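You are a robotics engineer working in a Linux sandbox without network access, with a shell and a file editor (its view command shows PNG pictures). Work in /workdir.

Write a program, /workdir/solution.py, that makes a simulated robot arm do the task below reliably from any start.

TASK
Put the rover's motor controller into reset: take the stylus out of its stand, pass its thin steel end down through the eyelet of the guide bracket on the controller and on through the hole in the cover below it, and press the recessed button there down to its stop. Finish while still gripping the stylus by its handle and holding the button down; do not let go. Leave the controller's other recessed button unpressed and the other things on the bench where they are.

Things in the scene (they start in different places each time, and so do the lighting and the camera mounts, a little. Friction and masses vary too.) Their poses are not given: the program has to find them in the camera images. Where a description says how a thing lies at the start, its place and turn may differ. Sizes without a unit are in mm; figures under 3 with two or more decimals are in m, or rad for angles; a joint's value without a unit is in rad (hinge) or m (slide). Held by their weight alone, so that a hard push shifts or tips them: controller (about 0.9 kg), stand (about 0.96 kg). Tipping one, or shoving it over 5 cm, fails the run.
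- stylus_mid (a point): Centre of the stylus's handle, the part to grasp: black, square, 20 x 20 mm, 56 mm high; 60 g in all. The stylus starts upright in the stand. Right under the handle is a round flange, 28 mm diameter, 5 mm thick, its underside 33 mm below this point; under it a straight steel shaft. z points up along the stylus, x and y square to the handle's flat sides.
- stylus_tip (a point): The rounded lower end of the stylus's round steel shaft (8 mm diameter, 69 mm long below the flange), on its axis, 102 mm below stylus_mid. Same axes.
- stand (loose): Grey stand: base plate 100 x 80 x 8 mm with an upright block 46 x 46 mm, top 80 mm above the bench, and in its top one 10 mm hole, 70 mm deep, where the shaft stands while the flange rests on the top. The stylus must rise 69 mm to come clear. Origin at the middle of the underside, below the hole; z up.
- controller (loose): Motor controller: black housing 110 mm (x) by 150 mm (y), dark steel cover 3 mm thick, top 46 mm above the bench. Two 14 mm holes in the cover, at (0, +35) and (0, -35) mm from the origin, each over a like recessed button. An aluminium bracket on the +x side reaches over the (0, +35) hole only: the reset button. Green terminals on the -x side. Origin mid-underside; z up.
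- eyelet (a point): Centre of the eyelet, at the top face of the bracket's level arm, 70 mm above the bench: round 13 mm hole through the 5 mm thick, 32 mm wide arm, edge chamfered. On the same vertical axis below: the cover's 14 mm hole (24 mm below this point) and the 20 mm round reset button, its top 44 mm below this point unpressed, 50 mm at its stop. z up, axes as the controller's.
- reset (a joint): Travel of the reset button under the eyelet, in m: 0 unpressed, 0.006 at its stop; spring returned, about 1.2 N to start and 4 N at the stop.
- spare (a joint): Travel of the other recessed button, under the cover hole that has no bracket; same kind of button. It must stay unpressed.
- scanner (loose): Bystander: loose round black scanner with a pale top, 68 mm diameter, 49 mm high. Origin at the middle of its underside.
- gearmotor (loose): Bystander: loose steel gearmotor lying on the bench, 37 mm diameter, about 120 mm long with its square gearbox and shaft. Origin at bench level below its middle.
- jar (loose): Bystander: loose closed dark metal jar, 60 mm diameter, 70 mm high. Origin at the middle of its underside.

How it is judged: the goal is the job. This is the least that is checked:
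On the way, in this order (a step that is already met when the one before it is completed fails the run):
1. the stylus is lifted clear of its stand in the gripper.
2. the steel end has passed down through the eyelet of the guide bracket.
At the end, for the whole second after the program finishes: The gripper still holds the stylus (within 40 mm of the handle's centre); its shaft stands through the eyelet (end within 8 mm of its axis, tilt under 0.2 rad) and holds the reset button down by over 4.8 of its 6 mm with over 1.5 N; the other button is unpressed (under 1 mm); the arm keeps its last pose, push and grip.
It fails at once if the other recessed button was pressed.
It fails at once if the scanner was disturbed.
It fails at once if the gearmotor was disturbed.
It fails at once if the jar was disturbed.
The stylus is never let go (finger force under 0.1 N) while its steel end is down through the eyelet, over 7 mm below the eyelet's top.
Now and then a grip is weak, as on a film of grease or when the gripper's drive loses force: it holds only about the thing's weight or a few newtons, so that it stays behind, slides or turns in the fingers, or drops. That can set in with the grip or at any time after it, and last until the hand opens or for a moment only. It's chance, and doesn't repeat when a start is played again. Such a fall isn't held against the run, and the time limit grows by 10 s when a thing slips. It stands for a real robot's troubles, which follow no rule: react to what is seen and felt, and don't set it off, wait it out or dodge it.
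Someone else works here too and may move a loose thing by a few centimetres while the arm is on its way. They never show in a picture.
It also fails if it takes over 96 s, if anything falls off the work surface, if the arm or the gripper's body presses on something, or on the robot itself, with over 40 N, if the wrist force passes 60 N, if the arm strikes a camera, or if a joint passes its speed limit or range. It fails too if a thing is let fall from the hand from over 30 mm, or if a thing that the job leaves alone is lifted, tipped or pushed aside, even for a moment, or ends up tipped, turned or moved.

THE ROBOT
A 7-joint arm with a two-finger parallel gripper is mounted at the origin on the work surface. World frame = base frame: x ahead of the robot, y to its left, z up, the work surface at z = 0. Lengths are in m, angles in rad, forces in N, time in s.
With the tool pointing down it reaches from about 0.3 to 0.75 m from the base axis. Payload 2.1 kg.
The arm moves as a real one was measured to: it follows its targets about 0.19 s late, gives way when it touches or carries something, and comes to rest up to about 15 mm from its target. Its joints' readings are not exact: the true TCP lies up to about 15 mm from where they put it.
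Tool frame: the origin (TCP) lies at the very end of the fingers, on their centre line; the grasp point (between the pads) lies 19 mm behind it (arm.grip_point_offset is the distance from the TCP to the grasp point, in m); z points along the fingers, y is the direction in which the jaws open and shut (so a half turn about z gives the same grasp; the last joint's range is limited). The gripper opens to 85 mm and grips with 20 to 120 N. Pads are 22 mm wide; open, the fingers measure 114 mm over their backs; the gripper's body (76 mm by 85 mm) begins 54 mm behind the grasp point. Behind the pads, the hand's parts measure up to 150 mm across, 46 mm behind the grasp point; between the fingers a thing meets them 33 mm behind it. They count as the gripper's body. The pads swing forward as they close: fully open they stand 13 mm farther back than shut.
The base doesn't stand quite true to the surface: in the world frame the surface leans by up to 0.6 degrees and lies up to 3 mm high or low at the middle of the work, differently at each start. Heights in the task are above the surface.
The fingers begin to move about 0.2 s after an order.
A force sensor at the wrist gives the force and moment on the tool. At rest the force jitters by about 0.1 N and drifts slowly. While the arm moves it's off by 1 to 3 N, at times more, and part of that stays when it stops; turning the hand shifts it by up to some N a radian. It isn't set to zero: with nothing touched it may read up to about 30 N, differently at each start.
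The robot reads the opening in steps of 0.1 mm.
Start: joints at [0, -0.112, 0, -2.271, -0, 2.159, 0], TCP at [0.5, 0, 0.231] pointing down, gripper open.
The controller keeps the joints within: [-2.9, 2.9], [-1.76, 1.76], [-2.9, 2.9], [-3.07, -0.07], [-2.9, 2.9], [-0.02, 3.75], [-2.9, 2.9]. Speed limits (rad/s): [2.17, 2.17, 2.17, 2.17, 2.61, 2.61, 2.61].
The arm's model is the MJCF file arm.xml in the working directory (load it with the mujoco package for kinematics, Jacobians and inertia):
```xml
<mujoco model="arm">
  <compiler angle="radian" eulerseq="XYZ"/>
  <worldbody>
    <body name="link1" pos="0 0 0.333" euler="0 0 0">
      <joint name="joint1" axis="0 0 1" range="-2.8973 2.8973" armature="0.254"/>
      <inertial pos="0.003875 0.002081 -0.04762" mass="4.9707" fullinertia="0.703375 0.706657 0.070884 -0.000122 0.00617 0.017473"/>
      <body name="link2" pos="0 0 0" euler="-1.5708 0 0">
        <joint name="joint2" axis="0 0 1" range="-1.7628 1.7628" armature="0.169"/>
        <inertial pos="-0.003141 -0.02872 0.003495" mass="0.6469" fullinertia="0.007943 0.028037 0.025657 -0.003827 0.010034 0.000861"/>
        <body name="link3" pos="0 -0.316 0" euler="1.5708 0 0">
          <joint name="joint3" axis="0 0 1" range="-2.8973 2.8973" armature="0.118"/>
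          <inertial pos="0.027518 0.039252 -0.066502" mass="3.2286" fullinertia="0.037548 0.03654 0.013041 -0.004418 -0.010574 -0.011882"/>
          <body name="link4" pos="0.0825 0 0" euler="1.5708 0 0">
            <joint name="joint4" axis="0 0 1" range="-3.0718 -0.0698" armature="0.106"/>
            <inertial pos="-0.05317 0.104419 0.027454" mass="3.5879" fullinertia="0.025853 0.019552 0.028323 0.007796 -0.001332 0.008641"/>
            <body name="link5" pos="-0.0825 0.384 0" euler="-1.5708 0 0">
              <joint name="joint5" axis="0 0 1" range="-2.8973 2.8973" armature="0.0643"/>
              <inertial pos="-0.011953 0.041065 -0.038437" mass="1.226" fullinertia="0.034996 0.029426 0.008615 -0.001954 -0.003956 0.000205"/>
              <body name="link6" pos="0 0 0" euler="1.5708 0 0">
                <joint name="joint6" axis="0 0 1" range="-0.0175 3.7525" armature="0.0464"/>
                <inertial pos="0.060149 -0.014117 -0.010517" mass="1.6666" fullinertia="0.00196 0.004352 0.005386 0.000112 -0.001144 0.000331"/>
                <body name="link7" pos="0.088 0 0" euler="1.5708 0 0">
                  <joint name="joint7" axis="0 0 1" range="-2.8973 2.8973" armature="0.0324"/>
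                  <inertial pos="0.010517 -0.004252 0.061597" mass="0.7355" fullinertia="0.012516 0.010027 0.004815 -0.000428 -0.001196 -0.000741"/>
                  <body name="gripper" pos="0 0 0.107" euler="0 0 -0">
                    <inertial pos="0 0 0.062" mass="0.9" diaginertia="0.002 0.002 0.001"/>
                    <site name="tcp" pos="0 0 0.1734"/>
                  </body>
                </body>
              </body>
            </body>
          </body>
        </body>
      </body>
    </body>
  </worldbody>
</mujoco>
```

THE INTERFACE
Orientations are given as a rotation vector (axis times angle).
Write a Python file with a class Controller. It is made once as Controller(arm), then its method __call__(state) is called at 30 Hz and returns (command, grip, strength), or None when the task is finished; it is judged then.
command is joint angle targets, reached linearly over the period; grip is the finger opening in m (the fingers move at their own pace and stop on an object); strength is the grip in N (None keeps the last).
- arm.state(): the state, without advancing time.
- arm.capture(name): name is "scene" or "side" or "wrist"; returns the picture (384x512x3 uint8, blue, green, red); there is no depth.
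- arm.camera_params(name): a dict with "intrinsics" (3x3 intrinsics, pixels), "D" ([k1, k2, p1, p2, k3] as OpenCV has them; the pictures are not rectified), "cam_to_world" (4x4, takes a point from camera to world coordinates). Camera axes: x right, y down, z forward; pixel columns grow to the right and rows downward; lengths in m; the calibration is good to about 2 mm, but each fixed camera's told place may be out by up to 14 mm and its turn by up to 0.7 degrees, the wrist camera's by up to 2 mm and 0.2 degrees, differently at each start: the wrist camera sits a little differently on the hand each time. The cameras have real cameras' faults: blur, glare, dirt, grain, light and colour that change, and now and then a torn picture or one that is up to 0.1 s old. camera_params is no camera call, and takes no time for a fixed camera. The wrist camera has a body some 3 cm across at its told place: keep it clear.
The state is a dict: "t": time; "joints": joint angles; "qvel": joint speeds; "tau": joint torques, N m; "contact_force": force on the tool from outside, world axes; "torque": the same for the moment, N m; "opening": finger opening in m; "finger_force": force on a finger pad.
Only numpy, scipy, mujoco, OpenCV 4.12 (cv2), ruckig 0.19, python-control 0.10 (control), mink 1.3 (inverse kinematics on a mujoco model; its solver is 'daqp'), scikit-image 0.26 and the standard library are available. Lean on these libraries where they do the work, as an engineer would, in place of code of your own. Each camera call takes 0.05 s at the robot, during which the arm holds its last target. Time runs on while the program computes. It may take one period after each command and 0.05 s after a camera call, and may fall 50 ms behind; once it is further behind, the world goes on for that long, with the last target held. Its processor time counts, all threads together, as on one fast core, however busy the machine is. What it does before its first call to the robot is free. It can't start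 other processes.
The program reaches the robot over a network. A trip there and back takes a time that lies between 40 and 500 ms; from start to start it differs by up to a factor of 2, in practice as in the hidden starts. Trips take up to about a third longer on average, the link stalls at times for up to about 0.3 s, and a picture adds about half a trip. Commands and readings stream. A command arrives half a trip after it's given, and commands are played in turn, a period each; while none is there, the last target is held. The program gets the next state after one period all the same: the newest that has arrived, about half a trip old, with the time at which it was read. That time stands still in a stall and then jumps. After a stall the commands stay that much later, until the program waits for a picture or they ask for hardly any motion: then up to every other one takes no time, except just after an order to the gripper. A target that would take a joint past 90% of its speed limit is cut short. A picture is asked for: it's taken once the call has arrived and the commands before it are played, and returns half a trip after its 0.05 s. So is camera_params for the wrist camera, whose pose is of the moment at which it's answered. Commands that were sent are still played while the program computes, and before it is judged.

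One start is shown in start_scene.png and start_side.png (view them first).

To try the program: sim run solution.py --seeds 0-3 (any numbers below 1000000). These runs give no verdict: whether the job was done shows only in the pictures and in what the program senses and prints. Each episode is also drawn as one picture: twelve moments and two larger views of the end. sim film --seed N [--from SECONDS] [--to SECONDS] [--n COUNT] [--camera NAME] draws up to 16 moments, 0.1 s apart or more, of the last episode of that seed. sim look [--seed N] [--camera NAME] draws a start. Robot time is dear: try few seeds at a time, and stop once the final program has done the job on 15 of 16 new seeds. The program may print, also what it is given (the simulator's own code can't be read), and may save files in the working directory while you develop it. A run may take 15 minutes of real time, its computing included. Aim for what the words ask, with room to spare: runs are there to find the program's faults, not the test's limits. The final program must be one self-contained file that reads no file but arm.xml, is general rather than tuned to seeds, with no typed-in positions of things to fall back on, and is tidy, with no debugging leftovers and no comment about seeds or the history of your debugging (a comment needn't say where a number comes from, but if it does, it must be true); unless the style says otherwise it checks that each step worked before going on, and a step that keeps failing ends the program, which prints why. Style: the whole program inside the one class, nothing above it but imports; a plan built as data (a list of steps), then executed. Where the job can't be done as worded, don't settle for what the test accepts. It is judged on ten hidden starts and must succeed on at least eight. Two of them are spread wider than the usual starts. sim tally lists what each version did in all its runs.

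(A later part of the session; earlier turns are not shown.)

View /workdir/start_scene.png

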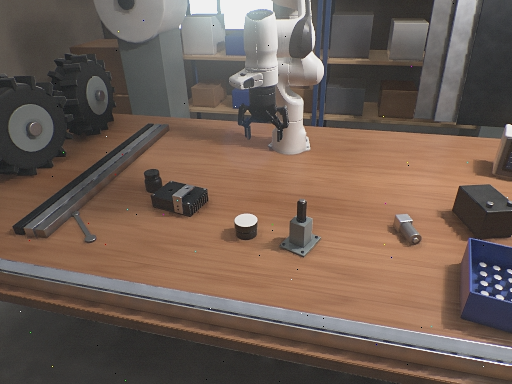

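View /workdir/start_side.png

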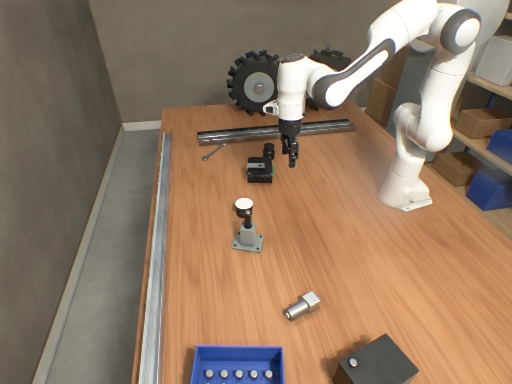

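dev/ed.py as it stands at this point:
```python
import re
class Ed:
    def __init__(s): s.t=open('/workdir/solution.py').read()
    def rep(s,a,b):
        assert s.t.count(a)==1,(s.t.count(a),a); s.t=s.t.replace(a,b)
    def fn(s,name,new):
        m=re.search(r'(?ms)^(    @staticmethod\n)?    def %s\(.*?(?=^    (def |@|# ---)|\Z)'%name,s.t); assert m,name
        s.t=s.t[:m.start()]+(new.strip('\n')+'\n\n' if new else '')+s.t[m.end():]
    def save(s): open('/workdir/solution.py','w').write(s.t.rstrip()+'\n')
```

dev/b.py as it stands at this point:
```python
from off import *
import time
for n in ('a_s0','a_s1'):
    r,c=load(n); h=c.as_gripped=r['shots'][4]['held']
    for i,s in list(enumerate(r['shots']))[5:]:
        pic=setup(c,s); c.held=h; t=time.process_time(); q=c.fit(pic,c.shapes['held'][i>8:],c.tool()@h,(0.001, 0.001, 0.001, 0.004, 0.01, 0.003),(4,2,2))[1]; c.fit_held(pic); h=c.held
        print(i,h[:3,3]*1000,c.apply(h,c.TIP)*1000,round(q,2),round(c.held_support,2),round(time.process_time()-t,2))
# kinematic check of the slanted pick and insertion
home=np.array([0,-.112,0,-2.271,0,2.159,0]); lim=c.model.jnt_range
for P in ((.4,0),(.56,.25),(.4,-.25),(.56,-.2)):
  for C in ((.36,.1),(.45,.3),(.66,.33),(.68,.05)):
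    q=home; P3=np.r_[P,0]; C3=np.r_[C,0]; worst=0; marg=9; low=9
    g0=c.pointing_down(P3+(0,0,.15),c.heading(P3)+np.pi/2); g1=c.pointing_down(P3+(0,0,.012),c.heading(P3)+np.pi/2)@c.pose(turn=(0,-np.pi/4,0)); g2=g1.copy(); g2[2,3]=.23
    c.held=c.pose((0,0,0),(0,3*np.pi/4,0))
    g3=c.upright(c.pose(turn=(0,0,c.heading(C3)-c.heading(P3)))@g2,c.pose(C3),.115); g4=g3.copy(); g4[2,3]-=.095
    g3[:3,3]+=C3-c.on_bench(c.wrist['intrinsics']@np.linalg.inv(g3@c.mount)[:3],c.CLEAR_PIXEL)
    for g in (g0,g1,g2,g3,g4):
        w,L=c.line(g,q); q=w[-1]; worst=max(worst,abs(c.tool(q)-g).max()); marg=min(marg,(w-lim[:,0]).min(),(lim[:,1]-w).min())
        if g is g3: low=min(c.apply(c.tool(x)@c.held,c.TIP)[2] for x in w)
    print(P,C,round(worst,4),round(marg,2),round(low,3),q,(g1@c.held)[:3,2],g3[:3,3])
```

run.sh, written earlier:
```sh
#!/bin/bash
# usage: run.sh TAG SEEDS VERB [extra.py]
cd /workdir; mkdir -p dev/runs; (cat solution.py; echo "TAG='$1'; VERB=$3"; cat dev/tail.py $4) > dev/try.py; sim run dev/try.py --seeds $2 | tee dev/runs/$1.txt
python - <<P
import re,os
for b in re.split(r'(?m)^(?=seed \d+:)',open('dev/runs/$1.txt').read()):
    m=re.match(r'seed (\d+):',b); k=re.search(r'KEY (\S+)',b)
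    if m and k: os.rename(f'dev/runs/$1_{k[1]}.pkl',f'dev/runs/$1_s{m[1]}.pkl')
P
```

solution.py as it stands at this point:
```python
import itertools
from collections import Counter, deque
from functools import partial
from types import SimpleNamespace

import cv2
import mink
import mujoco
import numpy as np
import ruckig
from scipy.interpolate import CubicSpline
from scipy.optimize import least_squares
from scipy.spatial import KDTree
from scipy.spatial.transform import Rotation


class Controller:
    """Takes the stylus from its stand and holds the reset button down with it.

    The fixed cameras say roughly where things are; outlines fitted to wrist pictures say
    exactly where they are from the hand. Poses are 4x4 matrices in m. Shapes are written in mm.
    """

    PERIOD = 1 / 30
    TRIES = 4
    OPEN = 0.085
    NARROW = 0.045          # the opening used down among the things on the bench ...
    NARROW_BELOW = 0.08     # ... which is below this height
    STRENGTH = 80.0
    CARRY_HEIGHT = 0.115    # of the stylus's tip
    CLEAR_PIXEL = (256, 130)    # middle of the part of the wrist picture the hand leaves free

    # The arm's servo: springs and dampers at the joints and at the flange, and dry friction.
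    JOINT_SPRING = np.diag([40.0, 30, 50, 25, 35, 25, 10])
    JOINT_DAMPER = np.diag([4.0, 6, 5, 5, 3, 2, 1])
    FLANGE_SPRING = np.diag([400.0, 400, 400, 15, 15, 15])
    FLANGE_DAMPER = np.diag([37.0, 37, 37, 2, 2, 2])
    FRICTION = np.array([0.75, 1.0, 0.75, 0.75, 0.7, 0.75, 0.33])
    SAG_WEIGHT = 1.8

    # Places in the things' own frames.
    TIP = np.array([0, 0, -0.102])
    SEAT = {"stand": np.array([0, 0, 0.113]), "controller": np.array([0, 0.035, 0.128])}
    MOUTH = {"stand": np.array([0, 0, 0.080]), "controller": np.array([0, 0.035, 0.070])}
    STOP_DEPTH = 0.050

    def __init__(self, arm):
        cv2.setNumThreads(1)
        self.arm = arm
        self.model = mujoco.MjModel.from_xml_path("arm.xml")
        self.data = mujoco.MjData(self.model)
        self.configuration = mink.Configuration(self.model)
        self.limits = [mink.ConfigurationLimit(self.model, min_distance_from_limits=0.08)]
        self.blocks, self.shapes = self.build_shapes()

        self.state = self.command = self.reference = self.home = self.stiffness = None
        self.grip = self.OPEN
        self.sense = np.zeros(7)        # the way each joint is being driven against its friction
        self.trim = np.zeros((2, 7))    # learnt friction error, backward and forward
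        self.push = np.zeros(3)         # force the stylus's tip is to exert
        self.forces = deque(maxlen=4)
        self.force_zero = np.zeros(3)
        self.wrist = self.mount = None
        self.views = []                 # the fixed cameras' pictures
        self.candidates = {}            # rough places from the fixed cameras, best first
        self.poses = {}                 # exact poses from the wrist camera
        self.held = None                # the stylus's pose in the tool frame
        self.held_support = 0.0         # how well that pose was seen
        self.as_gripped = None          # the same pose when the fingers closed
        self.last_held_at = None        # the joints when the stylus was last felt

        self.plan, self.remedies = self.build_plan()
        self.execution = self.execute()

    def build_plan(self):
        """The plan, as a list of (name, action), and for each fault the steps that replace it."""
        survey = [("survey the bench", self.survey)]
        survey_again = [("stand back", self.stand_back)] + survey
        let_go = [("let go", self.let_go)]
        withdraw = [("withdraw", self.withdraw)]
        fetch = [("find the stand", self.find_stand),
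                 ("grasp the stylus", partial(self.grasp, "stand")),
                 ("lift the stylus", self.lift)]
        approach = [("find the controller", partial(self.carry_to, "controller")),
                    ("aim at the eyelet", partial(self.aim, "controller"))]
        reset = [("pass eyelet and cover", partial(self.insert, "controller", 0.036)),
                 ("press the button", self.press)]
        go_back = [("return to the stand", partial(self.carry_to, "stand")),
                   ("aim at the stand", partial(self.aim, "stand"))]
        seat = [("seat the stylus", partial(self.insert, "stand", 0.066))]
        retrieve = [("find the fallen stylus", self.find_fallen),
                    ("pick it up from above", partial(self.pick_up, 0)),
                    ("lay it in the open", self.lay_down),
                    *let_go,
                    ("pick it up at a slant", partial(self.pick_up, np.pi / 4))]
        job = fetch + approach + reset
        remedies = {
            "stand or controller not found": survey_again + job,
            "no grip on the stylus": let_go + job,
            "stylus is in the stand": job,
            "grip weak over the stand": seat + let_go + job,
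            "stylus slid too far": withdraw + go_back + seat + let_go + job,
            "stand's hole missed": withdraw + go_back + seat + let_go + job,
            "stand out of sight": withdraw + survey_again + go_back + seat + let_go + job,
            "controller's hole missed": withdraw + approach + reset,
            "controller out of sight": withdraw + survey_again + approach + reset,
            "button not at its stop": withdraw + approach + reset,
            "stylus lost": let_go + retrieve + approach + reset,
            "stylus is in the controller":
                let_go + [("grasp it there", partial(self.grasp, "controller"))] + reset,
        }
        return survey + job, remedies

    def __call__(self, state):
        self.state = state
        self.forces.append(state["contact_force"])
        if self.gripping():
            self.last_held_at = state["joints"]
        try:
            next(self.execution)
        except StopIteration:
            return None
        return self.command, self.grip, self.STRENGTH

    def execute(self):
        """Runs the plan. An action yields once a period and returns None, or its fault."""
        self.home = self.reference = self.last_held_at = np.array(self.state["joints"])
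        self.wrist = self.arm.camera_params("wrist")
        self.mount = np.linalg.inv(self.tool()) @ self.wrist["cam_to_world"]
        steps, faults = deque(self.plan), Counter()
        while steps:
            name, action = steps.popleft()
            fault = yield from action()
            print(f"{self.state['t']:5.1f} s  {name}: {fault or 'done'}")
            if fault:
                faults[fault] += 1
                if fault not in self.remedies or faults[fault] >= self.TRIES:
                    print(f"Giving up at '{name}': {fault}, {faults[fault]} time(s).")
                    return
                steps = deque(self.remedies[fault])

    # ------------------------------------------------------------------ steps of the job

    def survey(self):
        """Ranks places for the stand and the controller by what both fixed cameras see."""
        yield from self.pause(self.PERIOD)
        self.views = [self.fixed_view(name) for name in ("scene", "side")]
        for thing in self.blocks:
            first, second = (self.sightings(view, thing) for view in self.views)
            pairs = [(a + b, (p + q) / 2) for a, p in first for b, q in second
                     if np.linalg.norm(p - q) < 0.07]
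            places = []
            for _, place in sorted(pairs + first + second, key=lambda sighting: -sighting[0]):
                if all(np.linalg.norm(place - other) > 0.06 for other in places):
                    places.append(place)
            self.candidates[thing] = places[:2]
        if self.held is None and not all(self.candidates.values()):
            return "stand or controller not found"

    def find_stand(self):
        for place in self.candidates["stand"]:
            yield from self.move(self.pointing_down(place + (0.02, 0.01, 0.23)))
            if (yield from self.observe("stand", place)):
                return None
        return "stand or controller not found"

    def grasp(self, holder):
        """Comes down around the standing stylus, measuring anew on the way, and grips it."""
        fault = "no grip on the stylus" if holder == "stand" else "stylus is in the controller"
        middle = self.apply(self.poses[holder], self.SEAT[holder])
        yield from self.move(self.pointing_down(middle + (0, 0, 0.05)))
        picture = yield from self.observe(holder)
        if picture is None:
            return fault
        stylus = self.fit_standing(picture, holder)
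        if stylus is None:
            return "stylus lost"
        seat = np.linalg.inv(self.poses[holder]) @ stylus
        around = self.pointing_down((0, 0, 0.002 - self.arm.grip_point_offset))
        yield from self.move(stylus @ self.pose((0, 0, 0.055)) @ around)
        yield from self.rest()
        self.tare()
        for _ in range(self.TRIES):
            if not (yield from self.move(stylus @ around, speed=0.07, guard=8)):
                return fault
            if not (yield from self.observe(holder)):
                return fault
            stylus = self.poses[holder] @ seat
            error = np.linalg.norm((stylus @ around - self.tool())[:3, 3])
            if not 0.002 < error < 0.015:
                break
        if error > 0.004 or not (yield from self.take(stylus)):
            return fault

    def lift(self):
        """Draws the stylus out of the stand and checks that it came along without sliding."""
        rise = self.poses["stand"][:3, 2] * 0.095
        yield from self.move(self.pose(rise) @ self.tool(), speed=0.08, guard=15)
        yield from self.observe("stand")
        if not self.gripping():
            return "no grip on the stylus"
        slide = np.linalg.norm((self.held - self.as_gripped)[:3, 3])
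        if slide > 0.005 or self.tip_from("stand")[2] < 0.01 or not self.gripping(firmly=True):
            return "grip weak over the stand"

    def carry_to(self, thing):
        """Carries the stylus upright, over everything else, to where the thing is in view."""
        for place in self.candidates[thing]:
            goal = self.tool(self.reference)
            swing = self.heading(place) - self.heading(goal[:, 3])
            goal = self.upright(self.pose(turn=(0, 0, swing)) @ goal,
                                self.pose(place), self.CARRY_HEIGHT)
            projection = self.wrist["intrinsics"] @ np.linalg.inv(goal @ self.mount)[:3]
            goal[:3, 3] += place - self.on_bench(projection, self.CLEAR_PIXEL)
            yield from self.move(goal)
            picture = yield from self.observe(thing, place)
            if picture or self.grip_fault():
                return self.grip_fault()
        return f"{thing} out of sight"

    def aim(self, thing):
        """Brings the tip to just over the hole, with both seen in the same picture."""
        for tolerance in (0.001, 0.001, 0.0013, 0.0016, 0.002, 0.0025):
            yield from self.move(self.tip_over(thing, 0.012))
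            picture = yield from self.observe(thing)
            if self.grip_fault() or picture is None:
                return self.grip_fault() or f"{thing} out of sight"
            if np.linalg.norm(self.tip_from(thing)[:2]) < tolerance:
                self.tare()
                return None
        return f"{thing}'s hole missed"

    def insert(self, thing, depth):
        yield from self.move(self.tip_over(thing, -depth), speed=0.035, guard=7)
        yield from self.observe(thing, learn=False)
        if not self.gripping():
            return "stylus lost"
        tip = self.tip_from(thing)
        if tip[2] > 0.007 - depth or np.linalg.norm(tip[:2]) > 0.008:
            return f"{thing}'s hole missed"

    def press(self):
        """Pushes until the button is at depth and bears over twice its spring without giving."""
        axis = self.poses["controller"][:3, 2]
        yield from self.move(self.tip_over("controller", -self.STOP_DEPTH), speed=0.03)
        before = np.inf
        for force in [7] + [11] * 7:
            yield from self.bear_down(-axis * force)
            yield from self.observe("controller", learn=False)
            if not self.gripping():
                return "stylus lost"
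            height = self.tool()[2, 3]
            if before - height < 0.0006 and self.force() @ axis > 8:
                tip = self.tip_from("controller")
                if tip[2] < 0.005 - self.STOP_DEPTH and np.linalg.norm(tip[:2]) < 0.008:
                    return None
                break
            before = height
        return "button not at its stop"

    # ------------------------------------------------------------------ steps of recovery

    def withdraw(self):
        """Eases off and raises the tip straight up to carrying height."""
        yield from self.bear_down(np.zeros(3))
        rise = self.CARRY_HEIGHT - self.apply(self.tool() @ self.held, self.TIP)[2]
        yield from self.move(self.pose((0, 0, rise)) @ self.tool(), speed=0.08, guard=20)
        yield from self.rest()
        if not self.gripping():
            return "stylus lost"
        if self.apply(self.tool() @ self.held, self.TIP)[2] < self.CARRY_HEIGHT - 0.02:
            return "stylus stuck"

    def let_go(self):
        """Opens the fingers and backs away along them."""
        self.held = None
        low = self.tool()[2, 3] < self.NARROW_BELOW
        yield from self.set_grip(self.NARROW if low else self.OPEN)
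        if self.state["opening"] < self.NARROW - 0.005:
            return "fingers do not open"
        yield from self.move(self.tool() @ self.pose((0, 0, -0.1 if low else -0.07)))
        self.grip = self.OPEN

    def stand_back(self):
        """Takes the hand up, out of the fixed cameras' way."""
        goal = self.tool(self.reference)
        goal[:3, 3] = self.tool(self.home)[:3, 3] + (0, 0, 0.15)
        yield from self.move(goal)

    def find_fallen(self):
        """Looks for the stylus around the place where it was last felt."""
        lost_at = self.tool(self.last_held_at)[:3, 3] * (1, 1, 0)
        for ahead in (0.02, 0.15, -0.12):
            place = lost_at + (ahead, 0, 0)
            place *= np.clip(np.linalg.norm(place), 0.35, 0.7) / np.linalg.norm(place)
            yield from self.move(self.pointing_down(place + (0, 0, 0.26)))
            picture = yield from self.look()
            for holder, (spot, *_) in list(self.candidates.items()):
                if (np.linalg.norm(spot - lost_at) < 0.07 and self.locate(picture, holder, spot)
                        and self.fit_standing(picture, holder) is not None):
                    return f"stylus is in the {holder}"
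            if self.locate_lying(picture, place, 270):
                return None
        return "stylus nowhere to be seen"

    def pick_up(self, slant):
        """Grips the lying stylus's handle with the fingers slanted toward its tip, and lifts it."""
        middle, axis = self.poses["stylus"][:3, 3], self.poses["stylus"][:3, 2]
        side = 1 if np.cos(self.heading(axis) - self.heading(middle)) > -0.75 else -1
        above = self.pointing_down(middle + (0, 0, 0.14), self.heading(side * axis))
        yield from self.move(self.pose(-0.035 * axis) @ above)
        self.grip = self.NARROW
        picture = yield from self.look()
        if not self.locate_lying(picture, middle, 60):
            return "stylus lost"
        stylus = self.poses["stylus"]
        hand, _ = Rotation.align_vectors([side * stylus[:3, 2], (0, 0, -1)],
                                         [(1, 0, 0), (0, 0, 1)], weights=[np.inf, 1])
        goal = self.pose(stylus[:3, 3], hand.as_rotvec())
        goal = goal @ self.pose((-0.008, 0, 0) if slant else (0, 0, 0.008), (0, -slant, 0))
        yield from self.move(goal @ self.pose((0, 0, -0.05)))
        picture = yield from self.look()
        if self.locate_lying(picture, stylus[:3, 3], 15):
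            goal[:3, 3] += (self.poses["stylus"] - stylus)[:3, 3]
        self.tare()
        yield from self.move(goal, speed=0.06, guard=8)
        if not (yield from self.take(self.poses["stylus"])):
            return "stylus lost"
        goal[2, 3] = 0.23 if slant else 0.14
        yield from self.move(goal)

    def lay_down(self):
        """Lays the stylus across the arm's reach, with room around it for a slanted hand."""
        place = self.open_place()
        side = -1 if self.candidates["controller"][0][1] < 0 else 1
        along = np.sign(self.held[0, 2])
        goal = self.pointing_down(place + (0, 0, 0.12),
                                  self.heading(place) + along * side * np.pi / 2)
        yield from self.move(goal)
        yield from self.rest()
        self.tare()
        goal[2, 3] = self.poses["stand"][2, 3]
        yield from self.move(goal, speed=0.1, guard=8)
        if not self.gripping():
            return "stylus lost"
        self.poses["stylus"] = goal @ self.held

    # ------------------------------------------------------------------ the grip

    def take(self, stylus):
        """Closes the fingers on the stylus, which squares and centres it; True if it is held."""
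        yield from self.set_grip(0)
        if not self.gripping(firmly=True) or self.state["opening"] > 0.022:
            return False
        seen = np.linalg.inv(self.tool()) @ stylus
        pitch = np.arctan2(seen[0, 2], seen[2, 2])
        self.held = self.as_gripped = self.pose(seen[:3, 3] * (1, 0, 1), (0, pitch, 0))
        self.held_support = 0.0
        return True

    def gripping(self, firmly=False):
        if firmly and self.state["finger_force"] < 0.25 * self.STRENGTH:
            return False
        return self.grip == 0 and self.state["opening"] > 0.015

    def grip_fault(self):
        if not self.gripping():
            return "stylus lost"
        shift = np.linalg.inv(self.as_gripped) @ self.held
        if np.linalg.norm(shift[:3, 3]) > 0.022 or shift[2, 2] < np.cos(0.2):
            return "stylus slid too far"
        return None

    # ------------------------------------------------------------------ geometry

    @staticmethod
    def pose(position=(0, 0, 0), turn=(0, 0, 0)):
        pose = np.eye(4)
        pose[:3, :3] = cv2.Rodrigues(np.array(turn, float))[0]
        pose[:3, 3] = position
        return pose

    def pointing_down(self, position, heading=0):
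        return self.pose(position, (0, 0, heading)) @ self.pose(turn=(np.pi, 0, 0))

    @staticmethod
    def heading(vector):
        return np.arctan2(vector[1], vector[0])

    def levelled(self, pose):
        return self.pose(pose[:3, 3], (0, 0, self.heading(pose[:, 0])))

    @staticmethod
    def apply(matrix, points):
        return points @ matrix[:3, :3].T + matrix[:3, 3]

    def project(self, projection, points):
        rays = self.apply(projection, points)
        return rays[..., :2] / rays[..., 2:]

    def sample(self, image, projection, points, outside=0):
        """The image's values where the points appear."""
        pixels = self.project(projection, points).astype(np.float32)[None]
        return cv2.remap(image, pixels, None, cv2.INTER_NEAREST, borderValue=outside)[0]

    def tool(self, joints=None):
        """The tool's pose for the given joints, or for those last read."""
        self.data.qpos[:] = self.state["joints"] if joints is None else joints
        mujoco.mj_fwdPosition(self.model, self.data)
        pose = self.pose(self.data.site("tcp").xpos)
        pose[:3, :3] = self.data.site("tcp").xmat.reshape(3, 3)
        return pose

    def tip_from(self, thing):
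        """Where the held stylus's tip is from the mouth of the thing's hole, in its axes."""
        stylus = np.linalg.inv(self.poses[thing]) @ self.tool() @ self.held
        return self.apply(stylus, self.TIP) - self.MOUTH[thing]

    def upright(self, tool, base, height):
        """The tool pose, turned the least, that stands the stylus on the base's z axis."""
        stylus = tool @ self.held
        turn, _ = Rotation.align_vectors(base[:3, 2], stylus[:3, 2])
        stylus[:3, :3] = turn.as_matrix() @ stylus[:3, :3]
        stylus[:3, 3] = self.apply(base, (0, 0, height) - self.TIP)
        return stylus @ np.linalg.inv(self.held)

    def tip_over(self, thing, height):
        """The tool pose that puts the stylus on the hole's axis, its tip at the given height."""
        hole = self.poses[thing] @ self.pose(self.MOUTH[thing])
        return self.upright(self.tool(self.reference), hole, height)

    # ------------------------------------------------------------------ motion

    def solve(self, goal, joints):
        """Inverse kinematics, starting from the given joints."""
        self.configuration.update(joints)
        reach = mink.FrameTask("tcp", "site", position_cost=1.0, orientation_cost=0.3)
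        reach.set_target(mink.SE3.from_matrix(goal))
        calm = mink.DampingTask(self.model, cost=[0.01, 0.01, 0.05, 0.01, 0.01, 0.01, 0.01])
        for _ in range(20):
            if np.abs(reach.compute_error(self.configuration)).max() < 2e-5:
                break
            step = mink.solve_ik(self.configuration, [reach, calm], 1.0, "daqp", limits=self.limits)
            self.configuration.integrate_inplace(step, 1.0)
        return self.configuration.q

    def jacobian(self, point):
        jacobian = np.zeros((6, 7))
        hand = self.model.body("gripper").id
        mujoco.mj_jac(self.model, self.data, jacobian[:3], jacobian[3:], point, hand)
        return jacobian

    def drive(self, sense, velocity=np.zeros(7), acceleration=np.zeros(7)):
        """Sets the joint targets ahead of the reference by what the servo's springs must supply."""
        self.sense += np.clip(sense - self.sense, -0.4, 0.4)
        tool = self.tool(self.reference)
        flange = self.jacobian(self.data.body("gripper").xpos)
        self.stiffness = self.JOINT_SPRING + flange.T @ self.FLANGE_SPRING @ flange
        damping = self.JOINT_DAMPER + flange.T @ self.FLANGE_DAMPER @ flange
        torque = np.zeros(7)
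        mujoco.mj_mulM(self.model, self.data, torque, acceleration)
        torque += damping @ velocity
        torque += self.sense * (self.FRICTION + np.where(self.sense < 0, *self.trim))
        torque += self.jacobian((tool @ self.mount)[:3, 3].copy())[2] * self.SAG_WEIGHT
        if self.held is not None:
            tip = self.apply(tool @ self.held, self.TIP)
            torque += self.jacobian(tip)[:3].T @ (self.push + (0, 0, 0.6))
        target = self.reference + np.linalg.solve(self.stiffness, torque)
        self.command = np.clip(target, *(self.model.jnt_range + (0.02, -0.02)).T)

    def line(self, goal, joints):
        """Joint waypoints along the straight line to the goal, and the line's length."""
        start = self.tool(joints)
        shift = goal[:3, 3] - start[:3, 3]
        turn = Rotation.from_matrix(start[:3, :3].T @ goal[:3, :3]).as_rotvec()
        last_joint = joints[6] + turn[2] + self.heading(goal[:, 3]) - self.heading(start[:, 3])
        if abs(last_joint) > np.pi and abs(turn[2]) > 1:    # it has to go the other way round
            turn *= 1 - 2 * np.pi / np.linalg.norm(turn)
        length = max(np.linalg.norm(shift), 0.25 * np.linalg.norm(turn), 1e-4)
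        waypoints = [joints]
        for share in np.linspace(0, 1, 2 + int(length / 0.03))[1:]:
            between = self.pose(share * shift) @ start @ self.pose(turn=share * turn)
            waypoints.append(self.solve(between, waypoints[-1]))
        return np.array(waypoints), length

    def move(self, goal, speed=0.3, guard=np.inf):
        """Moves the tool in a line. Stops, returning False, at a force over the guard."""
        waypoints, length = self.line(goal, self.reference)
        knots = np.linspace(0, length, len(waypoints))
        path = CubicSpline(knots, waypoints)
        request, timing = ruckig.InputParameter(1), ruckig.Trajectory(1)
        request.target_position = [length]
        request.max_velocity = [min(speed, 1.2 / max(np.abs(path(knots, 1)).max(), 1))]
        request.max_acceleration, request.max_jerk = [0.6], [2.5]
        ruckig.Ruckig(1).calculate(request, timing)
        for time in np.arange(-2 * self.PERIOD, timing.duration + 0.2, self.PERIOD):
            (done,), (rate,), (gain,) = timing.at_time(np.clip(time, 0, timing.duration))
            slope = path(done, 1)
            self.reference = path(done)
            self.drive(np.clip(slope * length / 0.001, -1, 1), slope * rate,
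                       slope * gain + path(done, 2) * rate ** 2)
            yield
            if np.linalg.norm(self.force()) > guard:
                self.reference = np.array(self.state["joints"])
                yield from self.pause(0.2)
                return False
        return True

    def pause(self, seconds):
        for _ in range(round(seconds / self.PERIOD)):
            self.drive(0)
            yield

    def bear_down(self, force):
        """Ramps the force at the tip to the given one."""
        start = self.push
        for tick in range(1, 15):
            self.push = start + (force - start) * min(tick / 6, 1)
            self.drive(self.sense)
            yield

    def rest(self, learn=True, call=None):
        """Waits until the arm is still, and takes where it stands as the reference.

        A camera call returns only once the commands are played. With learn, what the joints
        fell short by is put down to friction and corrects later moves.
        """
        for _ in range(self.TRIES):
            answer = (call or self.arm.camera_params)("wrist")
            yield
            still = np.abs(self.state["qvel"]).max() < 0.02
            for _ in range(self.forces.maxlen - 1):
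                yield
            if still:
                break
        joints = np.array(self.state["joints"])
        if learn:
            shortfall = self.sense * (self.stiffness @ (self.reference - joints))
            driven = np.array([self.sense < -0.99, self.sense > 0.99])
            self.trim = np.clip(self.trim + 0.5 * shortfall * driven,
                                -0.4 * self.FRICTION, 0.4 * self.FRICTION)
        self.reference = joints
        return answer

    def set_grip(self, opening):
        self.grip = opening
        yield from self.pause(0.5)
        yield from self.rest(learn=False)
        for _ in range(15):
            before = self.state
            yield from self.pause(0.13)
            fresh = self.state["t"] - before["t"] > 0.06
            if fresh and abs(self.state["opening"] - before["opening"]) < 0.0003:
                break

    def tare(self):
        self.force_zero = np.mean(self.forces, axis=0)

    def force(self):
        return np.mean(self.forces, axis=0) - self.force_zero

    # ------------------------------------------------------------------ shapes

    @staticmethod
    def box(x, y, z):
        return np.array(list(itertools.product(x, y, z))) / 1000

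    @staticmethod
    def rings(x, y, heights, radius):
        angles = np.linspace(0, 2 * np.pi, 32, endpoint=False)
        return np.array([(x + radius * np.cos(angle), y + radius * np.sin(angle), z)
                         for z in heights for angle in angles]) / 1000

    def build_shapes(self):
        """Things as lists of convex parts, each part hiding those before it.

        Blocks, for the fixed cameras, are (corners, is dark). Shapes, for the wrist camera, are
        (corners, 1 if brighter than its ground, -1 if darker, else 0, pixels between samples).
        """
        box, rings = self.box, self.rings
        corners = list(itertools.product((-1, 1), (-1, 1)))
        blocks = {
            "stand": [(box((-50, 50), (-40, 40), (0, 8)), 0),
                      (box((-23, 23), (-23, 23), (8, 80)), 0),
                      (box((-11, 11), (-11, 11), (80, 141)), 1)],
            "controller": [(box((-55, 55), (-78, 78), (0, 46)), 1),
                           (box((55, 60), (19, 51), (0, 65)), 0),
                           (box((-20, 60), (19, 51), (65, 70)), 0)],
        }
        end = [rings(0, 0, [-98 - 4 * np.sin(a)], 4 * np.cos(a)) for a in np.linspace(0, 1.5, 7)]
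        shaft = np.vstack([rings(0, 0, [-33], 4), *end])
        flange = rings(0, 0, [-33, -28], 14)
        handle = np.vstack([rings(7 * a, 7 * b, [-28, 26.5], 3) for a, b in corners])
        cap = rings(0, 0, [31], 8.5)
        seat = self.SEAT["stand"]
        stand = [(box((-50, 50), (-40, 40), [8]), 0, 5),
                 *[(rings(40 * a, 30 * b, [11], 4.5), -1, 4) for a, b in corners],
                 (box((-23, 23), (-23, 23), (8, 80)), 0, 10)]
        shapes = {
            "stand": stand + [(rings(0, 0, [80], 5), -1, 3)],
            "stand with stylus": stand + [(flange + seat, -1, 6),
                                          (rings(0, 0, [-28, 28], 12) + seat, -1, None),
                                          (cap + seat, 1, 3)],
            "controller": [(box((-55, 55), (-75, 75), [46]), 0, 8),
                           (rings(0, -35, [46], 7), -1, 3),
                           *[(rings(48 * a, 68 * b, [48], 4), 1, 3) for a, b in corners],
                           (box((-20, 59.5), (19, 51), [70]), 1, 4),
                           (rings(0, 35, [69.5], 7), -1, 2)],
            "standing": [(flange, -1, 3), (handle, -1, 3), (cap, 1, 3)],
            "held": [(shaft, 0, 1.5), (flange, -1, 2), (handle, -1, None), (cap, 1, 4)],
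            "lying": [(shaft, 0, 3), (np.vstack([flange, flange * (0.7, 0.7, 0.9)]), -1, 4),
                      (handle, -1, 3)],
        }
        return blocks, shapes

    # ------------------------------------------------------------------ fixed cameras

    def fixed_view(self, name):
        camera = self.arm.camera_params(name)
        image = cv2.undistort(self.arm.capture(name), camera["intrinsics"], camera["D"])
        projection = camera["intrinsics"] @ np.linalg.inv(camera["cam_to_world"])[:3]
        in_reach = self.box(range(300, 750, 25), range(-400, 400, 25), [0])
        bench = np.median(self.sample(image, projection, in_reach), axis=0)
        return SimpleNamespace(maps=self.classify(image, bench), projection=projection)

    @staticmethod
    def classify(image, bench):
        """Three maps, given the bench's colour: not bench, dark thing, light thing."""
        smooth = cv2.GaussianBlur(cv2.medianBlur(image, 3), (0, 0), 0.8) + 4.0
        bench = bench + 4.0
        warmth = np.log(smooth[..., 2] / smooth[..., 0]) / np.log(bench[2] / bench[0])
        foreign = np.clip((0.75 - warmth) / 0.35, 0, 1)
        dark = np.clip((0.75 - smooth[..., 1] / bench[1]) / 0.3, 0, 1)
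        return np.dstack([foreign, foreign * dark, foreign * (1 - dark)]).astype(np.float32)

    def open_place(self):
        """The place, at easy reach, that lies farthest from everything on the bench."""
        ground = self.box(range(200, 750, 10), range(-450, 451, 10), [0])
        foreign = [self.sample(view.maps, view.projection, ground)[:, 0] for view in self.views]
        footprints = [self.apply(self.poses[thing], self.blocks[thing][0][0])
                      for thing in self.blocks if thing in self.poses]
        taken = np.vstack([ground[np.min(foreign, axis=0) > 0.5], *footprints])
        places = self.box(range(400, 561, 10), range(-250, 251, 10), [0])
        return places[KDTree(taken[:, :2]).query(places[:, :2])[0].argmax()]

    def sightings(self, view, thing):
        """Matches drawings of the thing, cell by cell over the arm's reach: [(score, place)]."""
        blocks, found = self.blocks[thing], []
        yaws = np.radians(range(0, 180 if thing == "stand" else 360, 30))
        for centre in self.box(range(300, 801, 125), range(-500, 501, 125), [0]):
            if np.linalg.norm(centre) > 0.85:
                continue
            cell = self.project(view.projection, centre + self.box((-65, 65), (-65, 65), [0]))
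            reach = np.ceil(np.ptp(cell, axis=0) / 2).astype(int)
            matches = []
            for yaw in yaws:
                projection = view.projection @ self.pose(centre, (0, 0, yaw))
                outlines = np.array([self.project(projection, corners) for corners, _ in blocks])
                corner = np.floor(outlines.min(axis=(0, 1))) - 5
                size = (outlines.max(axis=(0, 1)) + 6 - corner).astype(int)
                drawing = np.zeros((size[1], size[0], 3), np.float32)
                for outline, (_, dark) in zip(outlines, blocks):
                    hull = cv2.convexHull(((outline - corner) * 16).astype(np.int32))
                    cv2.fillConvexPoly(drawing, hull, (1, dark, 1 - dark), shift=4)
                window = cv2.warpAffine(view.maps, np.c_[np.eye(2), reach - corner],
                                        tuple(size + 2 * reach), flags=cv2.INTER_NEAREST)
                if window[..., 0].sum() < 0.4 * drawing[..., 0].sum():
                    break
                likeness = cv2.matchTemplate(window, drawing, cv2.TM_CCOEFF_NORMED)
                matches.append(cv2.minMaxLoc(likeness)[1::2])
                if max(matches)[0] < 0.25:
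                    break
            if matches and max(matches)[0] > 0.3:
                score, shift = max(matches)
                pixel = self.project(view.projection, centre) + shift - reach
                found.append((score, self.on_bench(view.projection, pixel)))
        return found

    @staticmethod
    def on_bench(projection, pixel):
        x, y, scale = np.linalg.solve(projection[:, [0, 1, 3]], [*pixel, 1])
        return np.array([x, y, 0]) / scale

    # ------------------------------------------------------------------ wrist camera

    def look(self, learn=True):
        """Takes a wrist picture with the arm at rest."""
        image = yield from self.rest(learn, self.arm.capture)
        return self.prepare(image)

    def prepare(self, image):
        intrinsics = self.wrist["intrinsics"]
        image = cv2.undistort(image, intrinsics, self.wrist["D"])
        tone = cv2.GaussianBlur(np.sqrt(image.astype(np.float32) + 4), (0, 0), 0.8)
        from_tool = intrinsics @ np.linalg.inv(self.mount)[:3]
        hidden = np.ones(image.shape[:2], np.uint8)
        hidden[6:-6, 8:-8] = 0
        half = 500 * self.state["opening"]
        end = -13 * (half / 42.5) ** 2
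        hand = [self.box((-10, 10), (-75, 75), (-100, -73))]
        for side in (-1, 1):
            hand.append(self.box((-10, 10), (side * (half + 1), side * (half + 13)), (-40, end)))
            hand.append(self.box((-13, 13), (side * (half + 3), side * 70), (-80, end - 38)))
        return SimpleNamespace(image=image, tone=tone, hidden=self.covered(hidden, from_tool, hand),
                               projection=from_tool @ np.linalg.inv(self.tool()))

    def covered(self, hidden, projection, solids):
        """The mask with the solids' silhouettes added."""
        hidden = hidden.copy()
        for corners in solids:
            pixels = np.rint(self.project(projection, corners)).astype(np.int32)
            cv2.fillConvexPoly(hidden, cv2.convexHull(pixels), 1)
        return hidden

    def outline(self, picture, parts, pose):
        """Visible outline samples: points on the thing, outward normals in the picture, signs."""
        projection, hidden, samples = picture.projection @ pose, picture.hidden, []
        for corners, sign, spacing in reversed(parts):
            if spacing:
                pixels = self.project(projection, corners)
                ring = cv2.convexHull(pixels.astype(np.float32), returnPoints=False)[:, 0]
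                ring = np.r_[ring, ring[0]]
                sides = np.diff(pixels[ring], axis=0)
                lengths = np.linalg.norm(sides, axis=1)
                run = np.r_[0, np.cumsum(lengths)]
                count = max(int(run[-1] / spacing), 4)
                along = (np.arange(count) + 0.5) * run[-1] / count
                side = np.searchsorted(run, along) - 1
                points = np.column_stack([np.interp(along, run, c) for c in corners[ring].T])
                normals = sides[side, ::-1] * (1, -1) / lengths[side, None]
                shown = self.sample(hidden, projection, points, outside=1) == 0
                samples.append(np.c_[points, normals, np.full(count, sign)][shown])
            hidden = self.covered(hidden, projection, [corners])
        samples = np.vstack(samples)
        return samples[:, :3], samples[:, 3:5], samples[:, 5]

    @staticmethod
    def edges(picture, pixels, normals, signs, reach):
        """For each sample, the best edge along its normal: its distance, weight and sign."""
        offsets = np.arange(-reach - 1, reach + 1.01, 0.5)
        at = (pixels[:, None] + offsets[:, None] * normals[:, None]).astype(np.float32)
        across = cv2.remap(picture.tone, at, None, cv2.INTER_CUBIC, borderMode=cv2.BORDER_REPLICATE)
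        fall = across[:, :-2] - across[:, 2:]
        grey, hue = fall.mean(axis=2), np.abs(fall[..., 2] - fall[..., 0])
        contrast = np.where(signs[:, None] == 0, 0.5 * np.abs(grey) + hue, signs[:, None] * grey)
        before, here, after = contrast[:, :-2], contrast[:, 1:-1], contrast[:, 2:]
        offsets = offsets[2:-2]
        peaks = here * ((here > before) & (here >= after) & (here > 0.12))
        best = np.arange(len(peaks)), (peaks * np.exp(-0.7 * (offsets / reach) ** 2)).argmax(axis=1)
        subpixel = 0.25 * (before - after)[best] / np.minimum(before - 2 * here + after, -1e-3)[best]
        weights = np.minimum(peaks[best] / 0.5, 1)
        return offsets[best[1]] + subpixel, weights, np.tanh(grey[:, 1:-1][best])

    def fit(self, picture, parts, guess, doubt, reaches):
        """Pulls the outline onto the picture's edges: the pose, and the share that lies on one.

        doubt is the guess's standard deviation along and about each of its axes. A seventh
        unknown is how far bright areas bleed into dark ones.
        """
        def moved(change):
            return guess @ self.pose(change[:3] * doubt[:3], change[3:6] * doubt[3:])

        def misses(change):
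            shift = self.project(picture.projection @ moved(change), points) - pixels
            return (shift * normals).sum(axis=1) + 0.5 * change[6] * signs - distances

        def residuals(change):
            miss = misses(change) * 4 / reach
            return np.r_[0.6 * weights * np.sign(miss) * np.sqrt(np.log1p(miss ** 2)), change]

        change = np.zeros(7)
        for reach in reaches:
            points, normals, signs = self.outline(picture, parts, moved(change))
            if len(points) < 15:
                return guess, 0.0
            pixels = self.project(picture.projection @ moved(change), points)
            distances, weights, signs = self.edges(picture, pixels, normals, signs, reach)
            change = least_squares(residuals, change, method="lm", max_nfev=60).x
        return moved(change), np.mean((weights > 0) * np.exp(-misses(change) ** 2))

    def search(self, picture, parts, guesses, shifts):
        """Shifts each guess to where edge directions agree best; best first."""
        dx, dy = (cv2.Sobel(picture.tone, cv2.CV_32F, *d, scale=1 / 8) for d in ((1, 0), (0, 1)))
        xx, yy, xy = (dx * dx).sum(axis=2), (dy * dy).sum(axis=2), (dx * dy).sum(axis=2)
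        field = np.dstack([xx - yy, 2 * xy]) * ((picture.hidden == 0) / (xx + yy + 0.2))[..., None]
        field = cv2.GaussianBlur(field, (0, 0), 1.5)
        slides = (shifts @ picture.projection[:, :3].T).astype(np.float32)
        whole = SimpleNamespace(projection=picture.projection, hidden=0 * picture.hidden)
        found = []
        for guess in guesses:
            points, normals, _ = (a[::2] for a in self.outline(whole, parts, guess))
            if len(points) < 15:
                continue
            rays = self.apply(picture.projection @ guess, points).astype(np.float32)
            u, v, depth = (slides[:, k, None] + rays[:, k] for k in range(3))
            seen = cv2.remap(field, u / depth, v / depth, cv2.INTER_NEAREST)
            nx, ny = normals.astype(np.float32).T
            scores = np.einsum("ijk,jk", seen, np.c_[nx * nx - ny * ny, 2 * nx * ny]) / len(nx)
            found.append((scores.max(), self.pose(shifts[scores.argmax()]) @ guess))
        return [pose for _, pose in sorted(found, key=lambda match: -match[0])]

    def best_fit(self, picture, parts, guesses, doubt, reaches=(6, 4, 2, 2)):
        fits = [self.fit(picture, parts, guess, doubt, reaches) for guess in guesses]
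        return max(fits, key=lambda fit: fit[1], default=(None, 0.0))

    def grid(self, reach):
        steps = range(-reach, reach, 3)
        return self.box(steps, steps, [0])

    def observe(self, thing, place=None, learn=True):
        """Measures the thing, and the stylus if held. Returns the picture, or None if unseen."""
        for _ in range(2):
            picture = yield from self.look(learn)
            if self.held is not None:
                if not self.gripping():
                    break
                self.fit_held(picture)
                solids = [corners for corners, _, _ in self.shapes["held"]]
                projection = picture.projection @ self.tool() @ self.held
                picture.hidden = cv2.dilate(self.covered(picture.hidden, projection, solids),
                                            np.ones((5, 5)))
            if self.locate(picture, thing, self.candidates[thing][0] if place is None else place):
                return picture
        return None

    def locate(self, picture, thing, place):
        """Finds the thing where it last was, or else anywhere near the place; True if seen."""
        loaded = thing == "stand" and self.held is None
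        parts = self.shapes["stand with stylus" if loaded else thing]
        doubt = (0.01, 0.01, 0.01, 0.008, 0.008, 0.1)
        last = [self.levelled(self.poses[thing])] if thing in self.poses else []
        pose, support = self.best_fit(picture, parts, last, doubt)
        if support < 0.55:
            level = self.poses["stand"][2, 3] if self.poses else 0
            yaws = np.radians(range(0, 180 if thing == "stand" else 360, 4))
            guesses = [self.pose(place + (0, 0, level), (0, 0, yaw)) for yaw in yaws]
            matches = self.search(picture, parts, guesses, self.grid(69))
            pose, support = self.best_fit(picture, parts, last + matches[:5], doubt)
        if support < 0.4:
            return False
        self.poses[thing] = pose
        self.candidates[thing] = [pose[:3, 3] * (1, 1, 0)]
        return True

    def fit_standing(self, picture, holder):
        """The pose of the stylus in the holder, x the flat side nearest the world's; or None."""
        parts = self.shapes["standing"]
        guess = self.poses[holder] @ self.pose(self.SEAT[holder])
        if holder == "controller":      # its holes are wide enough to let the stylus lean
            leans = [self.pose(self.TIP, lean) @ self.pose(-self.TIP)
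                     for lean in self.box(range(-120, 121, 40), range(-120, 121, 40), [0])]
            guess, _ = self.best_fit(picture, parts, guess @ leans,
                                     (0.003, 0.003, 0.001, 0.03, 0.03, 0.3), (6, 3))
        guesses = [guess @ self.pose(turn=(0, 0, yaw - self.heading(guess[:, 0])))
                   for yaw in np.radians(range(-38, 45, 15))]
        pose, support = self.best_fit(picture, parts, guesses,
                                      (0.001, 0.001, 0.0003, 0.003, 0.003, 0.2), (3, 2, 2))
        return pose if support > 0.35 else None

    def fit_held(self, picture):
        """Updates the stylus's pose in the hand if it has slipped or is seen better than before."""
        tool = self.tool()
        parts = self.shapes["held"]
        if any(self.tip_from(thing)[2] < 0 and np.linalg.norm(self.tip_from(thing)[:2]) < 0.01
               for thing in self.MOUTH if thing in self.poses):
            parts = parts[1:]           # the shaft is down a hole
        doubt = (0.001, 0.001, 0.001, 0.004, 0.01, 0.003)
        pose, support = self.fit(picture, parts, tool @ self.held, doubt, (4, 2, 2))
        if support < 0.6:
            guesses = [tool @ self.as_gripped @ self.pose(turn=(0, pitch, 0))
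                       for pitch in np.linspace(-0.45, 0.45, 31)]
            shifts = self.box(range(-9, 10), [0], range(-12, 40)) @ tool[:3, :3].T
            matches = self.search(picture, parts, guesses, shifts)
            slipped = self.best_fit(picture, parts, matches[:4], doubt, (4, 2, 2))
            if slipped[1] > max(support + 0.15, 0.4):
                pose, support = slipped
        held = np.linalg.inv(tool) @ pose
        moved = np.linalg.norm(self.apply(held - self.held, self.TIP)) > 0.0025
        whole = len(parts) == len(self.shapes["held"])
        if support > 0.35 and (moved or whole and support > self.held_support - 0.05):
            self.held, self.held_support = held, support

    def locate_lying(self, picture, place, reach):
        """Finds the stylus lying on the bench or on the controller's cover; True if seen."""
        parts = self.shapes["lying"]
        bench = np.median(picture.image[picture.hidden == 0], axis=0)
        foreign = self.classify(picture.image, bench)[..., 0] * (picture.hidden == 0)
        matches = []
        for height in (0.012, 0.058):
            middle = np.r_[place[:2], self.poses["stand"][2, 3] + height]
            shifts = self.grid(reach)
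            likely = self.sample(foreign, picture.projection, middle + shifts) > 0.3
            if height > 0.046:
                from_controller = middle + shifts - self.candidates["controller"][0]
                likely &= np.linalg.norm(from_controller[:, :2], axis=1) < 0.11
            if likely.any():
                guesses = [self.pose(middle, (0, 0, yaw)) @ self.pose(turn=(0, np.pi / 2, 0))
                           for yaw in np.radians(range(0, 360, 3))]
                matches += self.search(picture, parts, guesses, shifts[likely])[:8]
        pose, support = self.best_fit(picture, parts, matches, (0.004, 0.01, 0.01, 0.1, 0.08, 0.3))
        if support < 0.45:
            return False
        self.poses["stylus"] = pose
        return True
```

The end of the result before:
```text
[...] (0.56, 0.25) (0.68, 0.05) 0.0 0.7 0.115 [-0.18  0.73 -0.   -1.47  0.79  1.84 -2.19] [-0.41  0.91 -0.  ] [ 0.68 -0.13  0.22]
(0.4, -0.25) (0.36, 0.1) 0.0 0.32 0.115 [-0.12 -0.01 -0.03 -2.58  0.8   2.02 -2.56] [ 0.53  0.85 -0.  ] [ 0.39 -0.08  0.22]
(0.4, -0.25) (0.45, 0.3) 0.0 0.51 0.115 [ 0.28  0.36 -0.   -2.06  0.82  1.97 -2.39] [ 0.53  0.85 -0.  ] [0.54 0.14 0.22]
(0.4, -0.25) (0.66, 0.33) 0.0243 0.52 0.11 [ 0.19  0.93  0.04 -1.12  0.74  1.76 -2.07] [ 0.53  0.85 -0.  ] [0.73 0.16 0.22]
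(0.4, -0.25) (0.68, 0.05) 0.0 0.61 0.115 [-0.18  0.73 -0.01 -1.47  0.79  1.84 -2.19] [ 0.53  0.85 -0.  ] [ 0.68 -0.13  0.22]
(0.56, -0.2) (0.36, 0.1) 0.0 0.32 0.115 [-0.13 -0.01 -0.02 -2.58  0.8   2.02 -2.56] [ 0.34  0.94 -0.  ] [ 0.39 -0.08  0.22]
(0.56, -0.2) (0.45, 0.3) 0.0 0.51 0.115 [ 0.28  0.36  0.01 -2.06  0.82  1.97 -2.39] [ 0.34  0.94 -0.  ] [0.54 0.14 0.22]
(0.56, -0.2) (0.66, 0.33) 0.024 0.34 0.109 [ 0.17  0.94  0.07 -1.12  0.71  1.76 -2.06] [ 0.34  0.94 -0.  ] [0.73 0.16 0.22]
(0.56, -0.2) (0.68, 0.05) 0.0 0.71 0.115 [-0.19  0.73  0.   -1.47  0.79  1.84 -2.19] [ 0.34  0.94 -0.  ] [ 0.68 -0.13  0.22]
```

```bash
cd /workdir/dev; python - <<'E'
from ed import Ed
e=Ed()
e.fn('fit_held','''
    def fit_held(self, picture):
        """Updates the stylus's pose in the hand if it has slipped or is seen better than before."""
        def evidence(fit):      # a count, so that a pose gains nothing by hiding its outline
            return fit[1] * len(self.outline(picture, parts, fit[0])[0])

        tool = self.tool()
        tips = [self.tip_from(thing) for thing in self.MOUTH if thing in self.poses]
        in_hole = any(tip[2] < 0 and np.linalg.norm(tip[:2]) < 0.01 for tip in tips)
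        parts = self.shapes["held"][1:] if in_hole else self.shapes["held"]
        refine = partial(self.fit, picture, parts,
                         doubt=(0.001, 0.001, 0.001, 0.004, 0.01, 0.003), reaches=(4, 2, 2))
        pose, support = refine(tool @ self.held)
        if support < 0.6:
            guesses = [tool @ self.as_gripped @ self.pose(turn=(0, pitch, 0))
                       for pitch in np.linspace(-0.45, 0.45, 31)]
            shifts = self.box(range(-6, 7), [0], range(-40, 13)) @ pose[:3, :3].T
            matches = self.search(picture, parts, guesses, shifts)
            slipped = max(map(refine, matches[:6]), key=evidence, default=(pose, 0))
            if slipped[1] > 0.4 and evidence(slipped) > 1.4 * evidence((pose, support)):
                pose, support = slipped
        held = np.linalg.inv(tool) @ pose
        moved = np.linalg.norm(self.apply(held - self.held, self.TIP)) > 0.0025
        if support > 0.35 and (moved or not in_hole and support > self.held_support - 0.05):
            self.held, self.held_support = held, support
''')
e.rep('''    @staticmethod
    def apply(''','''    @staticmethod
    def within_reach(pose):
        """A pose to look from, drawn in to where the arm reaches with ease."""
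        radius = np.linalg.norm(pose[:2, 3])
        pose[:2, 3] *= np.clip(radius, 0.34, 0.69) / radius
        return pose

    @staticmethod
    def apply(''')
e.rep("            yield from self.move(self.pointing_down(place + (0.02, 0.01, 0.23)))","            yield from self.move(self.within_reach(self.pointing_down(place + (0.02, 0.01, 0.23))))")
e.rep('''self.CLEAR_PIXEL)
            yield from self.move(goal)''','''self.CLEAR_PIXEL)
            yield from self.move(self.within_reach(goal))''')
e.rep('''            place *= np.clip(np.linalg.norm(place), 0.35, 0.7) / np.linalg.norm(place)
            yield from self.move(self.pointing_down(place + (0, 0, 0.26)))''','''            yield from self.move(self.within_reach(self.pointing_down(place + (0, 0, 0.26))))''')
e.rep("position_cost=1.0, orientation_cost=0.3)","position_cost=1, orientation_cost=0.3, lm_damping=2)")
e.save()
E
cd ..; python dev/b.py | head -9; dev/run.sh b 2-9 0
```

```text
5 [ -0.2   -0.82 -19.14] [ 0.05 -0.54 82.85] 0.7 0.7 0.04
6 [ -0.2   -0.82 -19.14] [ 0.05 -0.54 82.85] 0.51 0.7 0.28
7 [ -0.2   -0.82 -19.14] [ 0.05 -0.54 82.85] 0.46 0.7 0.19
8 [ -0.2   -0.82 -19.14] [ 0.05 -0.54 82.85] 0.41 0.7 0.21
9 [ -0.2   -0.82 -19.14] [ 0.05 -0.54 82.85] 0.52 0.7 0.18
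10 [ -0.2   -0.82 -19.14] [ 0.05 -0.54 82.85] 0.49 0.7 0.2
11 [ -0.2   -0.82 -19.14] [ 0.05 -0.54 82.85] 0.54 0.7 0.19
12 [ -0.2   -0.82 -19.14] [ 0.05 -0.54 82.85] 0.55 0.7 0.21
13 [ -0.2   -0.82 -19.14] [ 0.05 -0.54 82.85] 0.53 0.7 0.21
seed 2: ran (33.62 s, 2.02 s of it while the program computed)
  peaks (forces smoothed over 0.04 s; joint_speed as a share of its limit): {'wrist_N': 10.45, 'joint_speed': 0.36}; upsets: ['controller was moved 19 mm at 22.1 s']
  printed:
      0.3 s  survey the bench: done
      5.1 s  find the stand: done
     14.9 s  grasp the stylus: done
     17.6 s  lift the stylus: done
     20.8 s  find the controller: done
     25.3 s  aim at the eyelet: done
     28.1 s  pass eyelet and cover: done
     31.9 s  press the button: done
    KEY -7107.42
seed 3: ran (46.64 s, 2.11 s of it while the program computed)
  peaks (forces smoothed over 0.04 s; joint_speed as a share of its limit): {'wrist_N': 10.35, 'joint_speed': 0.23}; upsets: ['controller was moved 25 mm at 32.9 s']
  printed:
      0.3 s  survey the bench: done
      5.6 s  find the stand: done
     14.8 s  grasp the stylus: no grip on the stylus
     17.4 s  let go: done
     19.5 s  find the stand: done
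     28.5 s  grasp the stylus: done
     31.2 s  lift the stylus: done
     34.7 s  find the controller: done
     38.5 s  aim at the eyelet: done
     41.2 s  pass eyelet and cover: done
     44.9 s  press the button: done
    KEY -7107.32
seed 4: ran (35.65 s, 2.47 s of it while the program computed)
  peaks (forces smoothed over 0.04 s; joint_speed as a share of its limit): {'wrist_N': 10.95, 'joint_speed': 0.27}
  printed:
      0.3 s  survey the bench: done
      5.2 s  find the stand: done
     17.7 s  grasp the stylus: done
     20.3 s  lift the stylus: done
     23.1 s  find the controller: done
     27.1 s  aim at the eyelet: done
     29.8 s  pass eyelet and cover: done
     33.8 s  press the button: done
    KEY -7107.35
seed 5: ran (30.35 s, 2.62 s of it while the program computed)
  peaks (forces smoothed over 0.04 s; joint_speed as a share of its limit): {'wrist_N': 10.63, 'joint_speed': 0.38}
  printed:
      0.2 s  survey the bench: done
      5.0 s  find the stand: done
     14.2 s  grasp the stylus: done
     16.7 s  lift the stylus: done
     19.9 s  find the controller: done
     23.1 s  aim at the eyelet: done
     25.6 s  pass eyelet and cover: done
     28.8 s  press the button: done
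    KEY -7107.27
seed 6: ran (52.38 s, 2.88 s of it while the program computed)
  peaks (forces smoothed over 0.04 s; joint_speed as a share of its limit): {'wrist_N': 10.74, 'joint_speed': 0.44}
  printed:
      0.2 s  survey the bench: done
      5.6 s  find the stand: done
     13.5 s  grasp the stylus: done
     16.0 s  lift the stylus: grip weak over the stand
     19.9 s  seat the stylus: done
     22.4 s  let go: done
     24.6 s  find the stand: done
     35.4 s  grasp the stylus: done
     38.0 s  lift the stylus: done
     40.9 s  find the controller: done
     44.3 s  aim at the eyelet: done
     47.0 s  pass eyelet and cover: done
     50.7 s  press the button: done
    KEY -7107.31
seed 7: ran (29.5 s, 1.87 s of it while the program computed)
  peaks (forces smoothed over 0.04 s; joint_speed as a share of its limit): {'wrist_N': 11.33, 'joint_speed': 0.28}
  printed:
      0.2 s  survey the bench: done
      4.6 s  find the stand: done
     13.0 s  grasp the stylus: done
     15.6 s  lift the stylus: done
     18.5 s  find the controller: done
     21.8 s  aim at the eyelet: done
     24.4 s  pass eyelet and cover: done
     27.8 s  press the button: done
    KEY -7107.16
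seed 8: ran (33.77 s, 2.21 s of it while the program computed)
  peaks (forces smoothed over 0.04 s; joint_speed as a share of its limit): {'wrist_N': 11.5, 'joint_speed': 0.36}; upsets: ['controller was moved 16 mm at 22.4 s']
  printed:
      0.3 s  survey the bench: done
      5.4 s  find the stand: done
     14.8 s  grasp the stylus: done
     17.5 s  lift the stylus: done
     21.1 s  find the controller: done
     25.7 s  aim at the eyelet: done
     28.4 s  pass eyelet and cover: done
     32.0 s  press the button: done
    KEY -7107.42
seed 9: ran (74.25 s, 10.93 s of it while the program computed)
  peaks (forces smoothed over 0.04 s; joint_speed as a share of its limit): {'wrist_N': 40.09, 'joint_speed': 0.46}; upsets: ['controller was moved 22 mm at 17.8 s']
  printed:
      0.2 s  survey the bench: done
      4.8 s  find the stand: done
      6.9 s  grasp the stylus: stylus lost
      9.4 s  let go: done
     11.9 s  find the fallen stylus: done
     22.5 s  pick it up from above: stylus lost
     25.0 s  let go: done
     27.8 s  find the fallen stylus: stylus is in the controller
     31.3 s  let go: done
     40.9 s  grasp it there: stylus is in the controller
     43.5 s  let go: done
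     52.8 s  grasp it there: stylus is in the controller
     55.4 s  let go: done
     57.4 s  grasp it there: stylus lost
     60.7 s  let go: done
     62.4 s  find the fallen stylus: done
     72.6 s  pick it up from above: stylus lost
    Giving up at 'pick it up from above': stylus lost, 4 time(s).
    KEY -7107.50
seed 2 drawn, picture: /workdir/pics/film_13_2.png
seed 3 drawn, picture: /workdir/pics/film_13_3.png
seed 4 drawn, picture: /workdir/pics/film_13_4.png
seed 5 drawn, picture: /workdir/pics/film_13_5.png
seed 6 drawn, picture: /workdir/pics/film_13_6.png
seed 7 drawn, picture: /workdir/pics/film_13_7.png
seed 8 drawn, picture: /workdir/pics/film_13_8.png
seed 9 drawn, picture: /workdir/pics/film_13_9.png
8 run
Traceback (most recent call last):
  File "<stdin>", line 4, in <module>
FileNotFoundError: [Errno 2] No such file or directory: 'dev/runs/b_-7107.42.pkl' -> 'dev/runs/b_s8.pkl'
```

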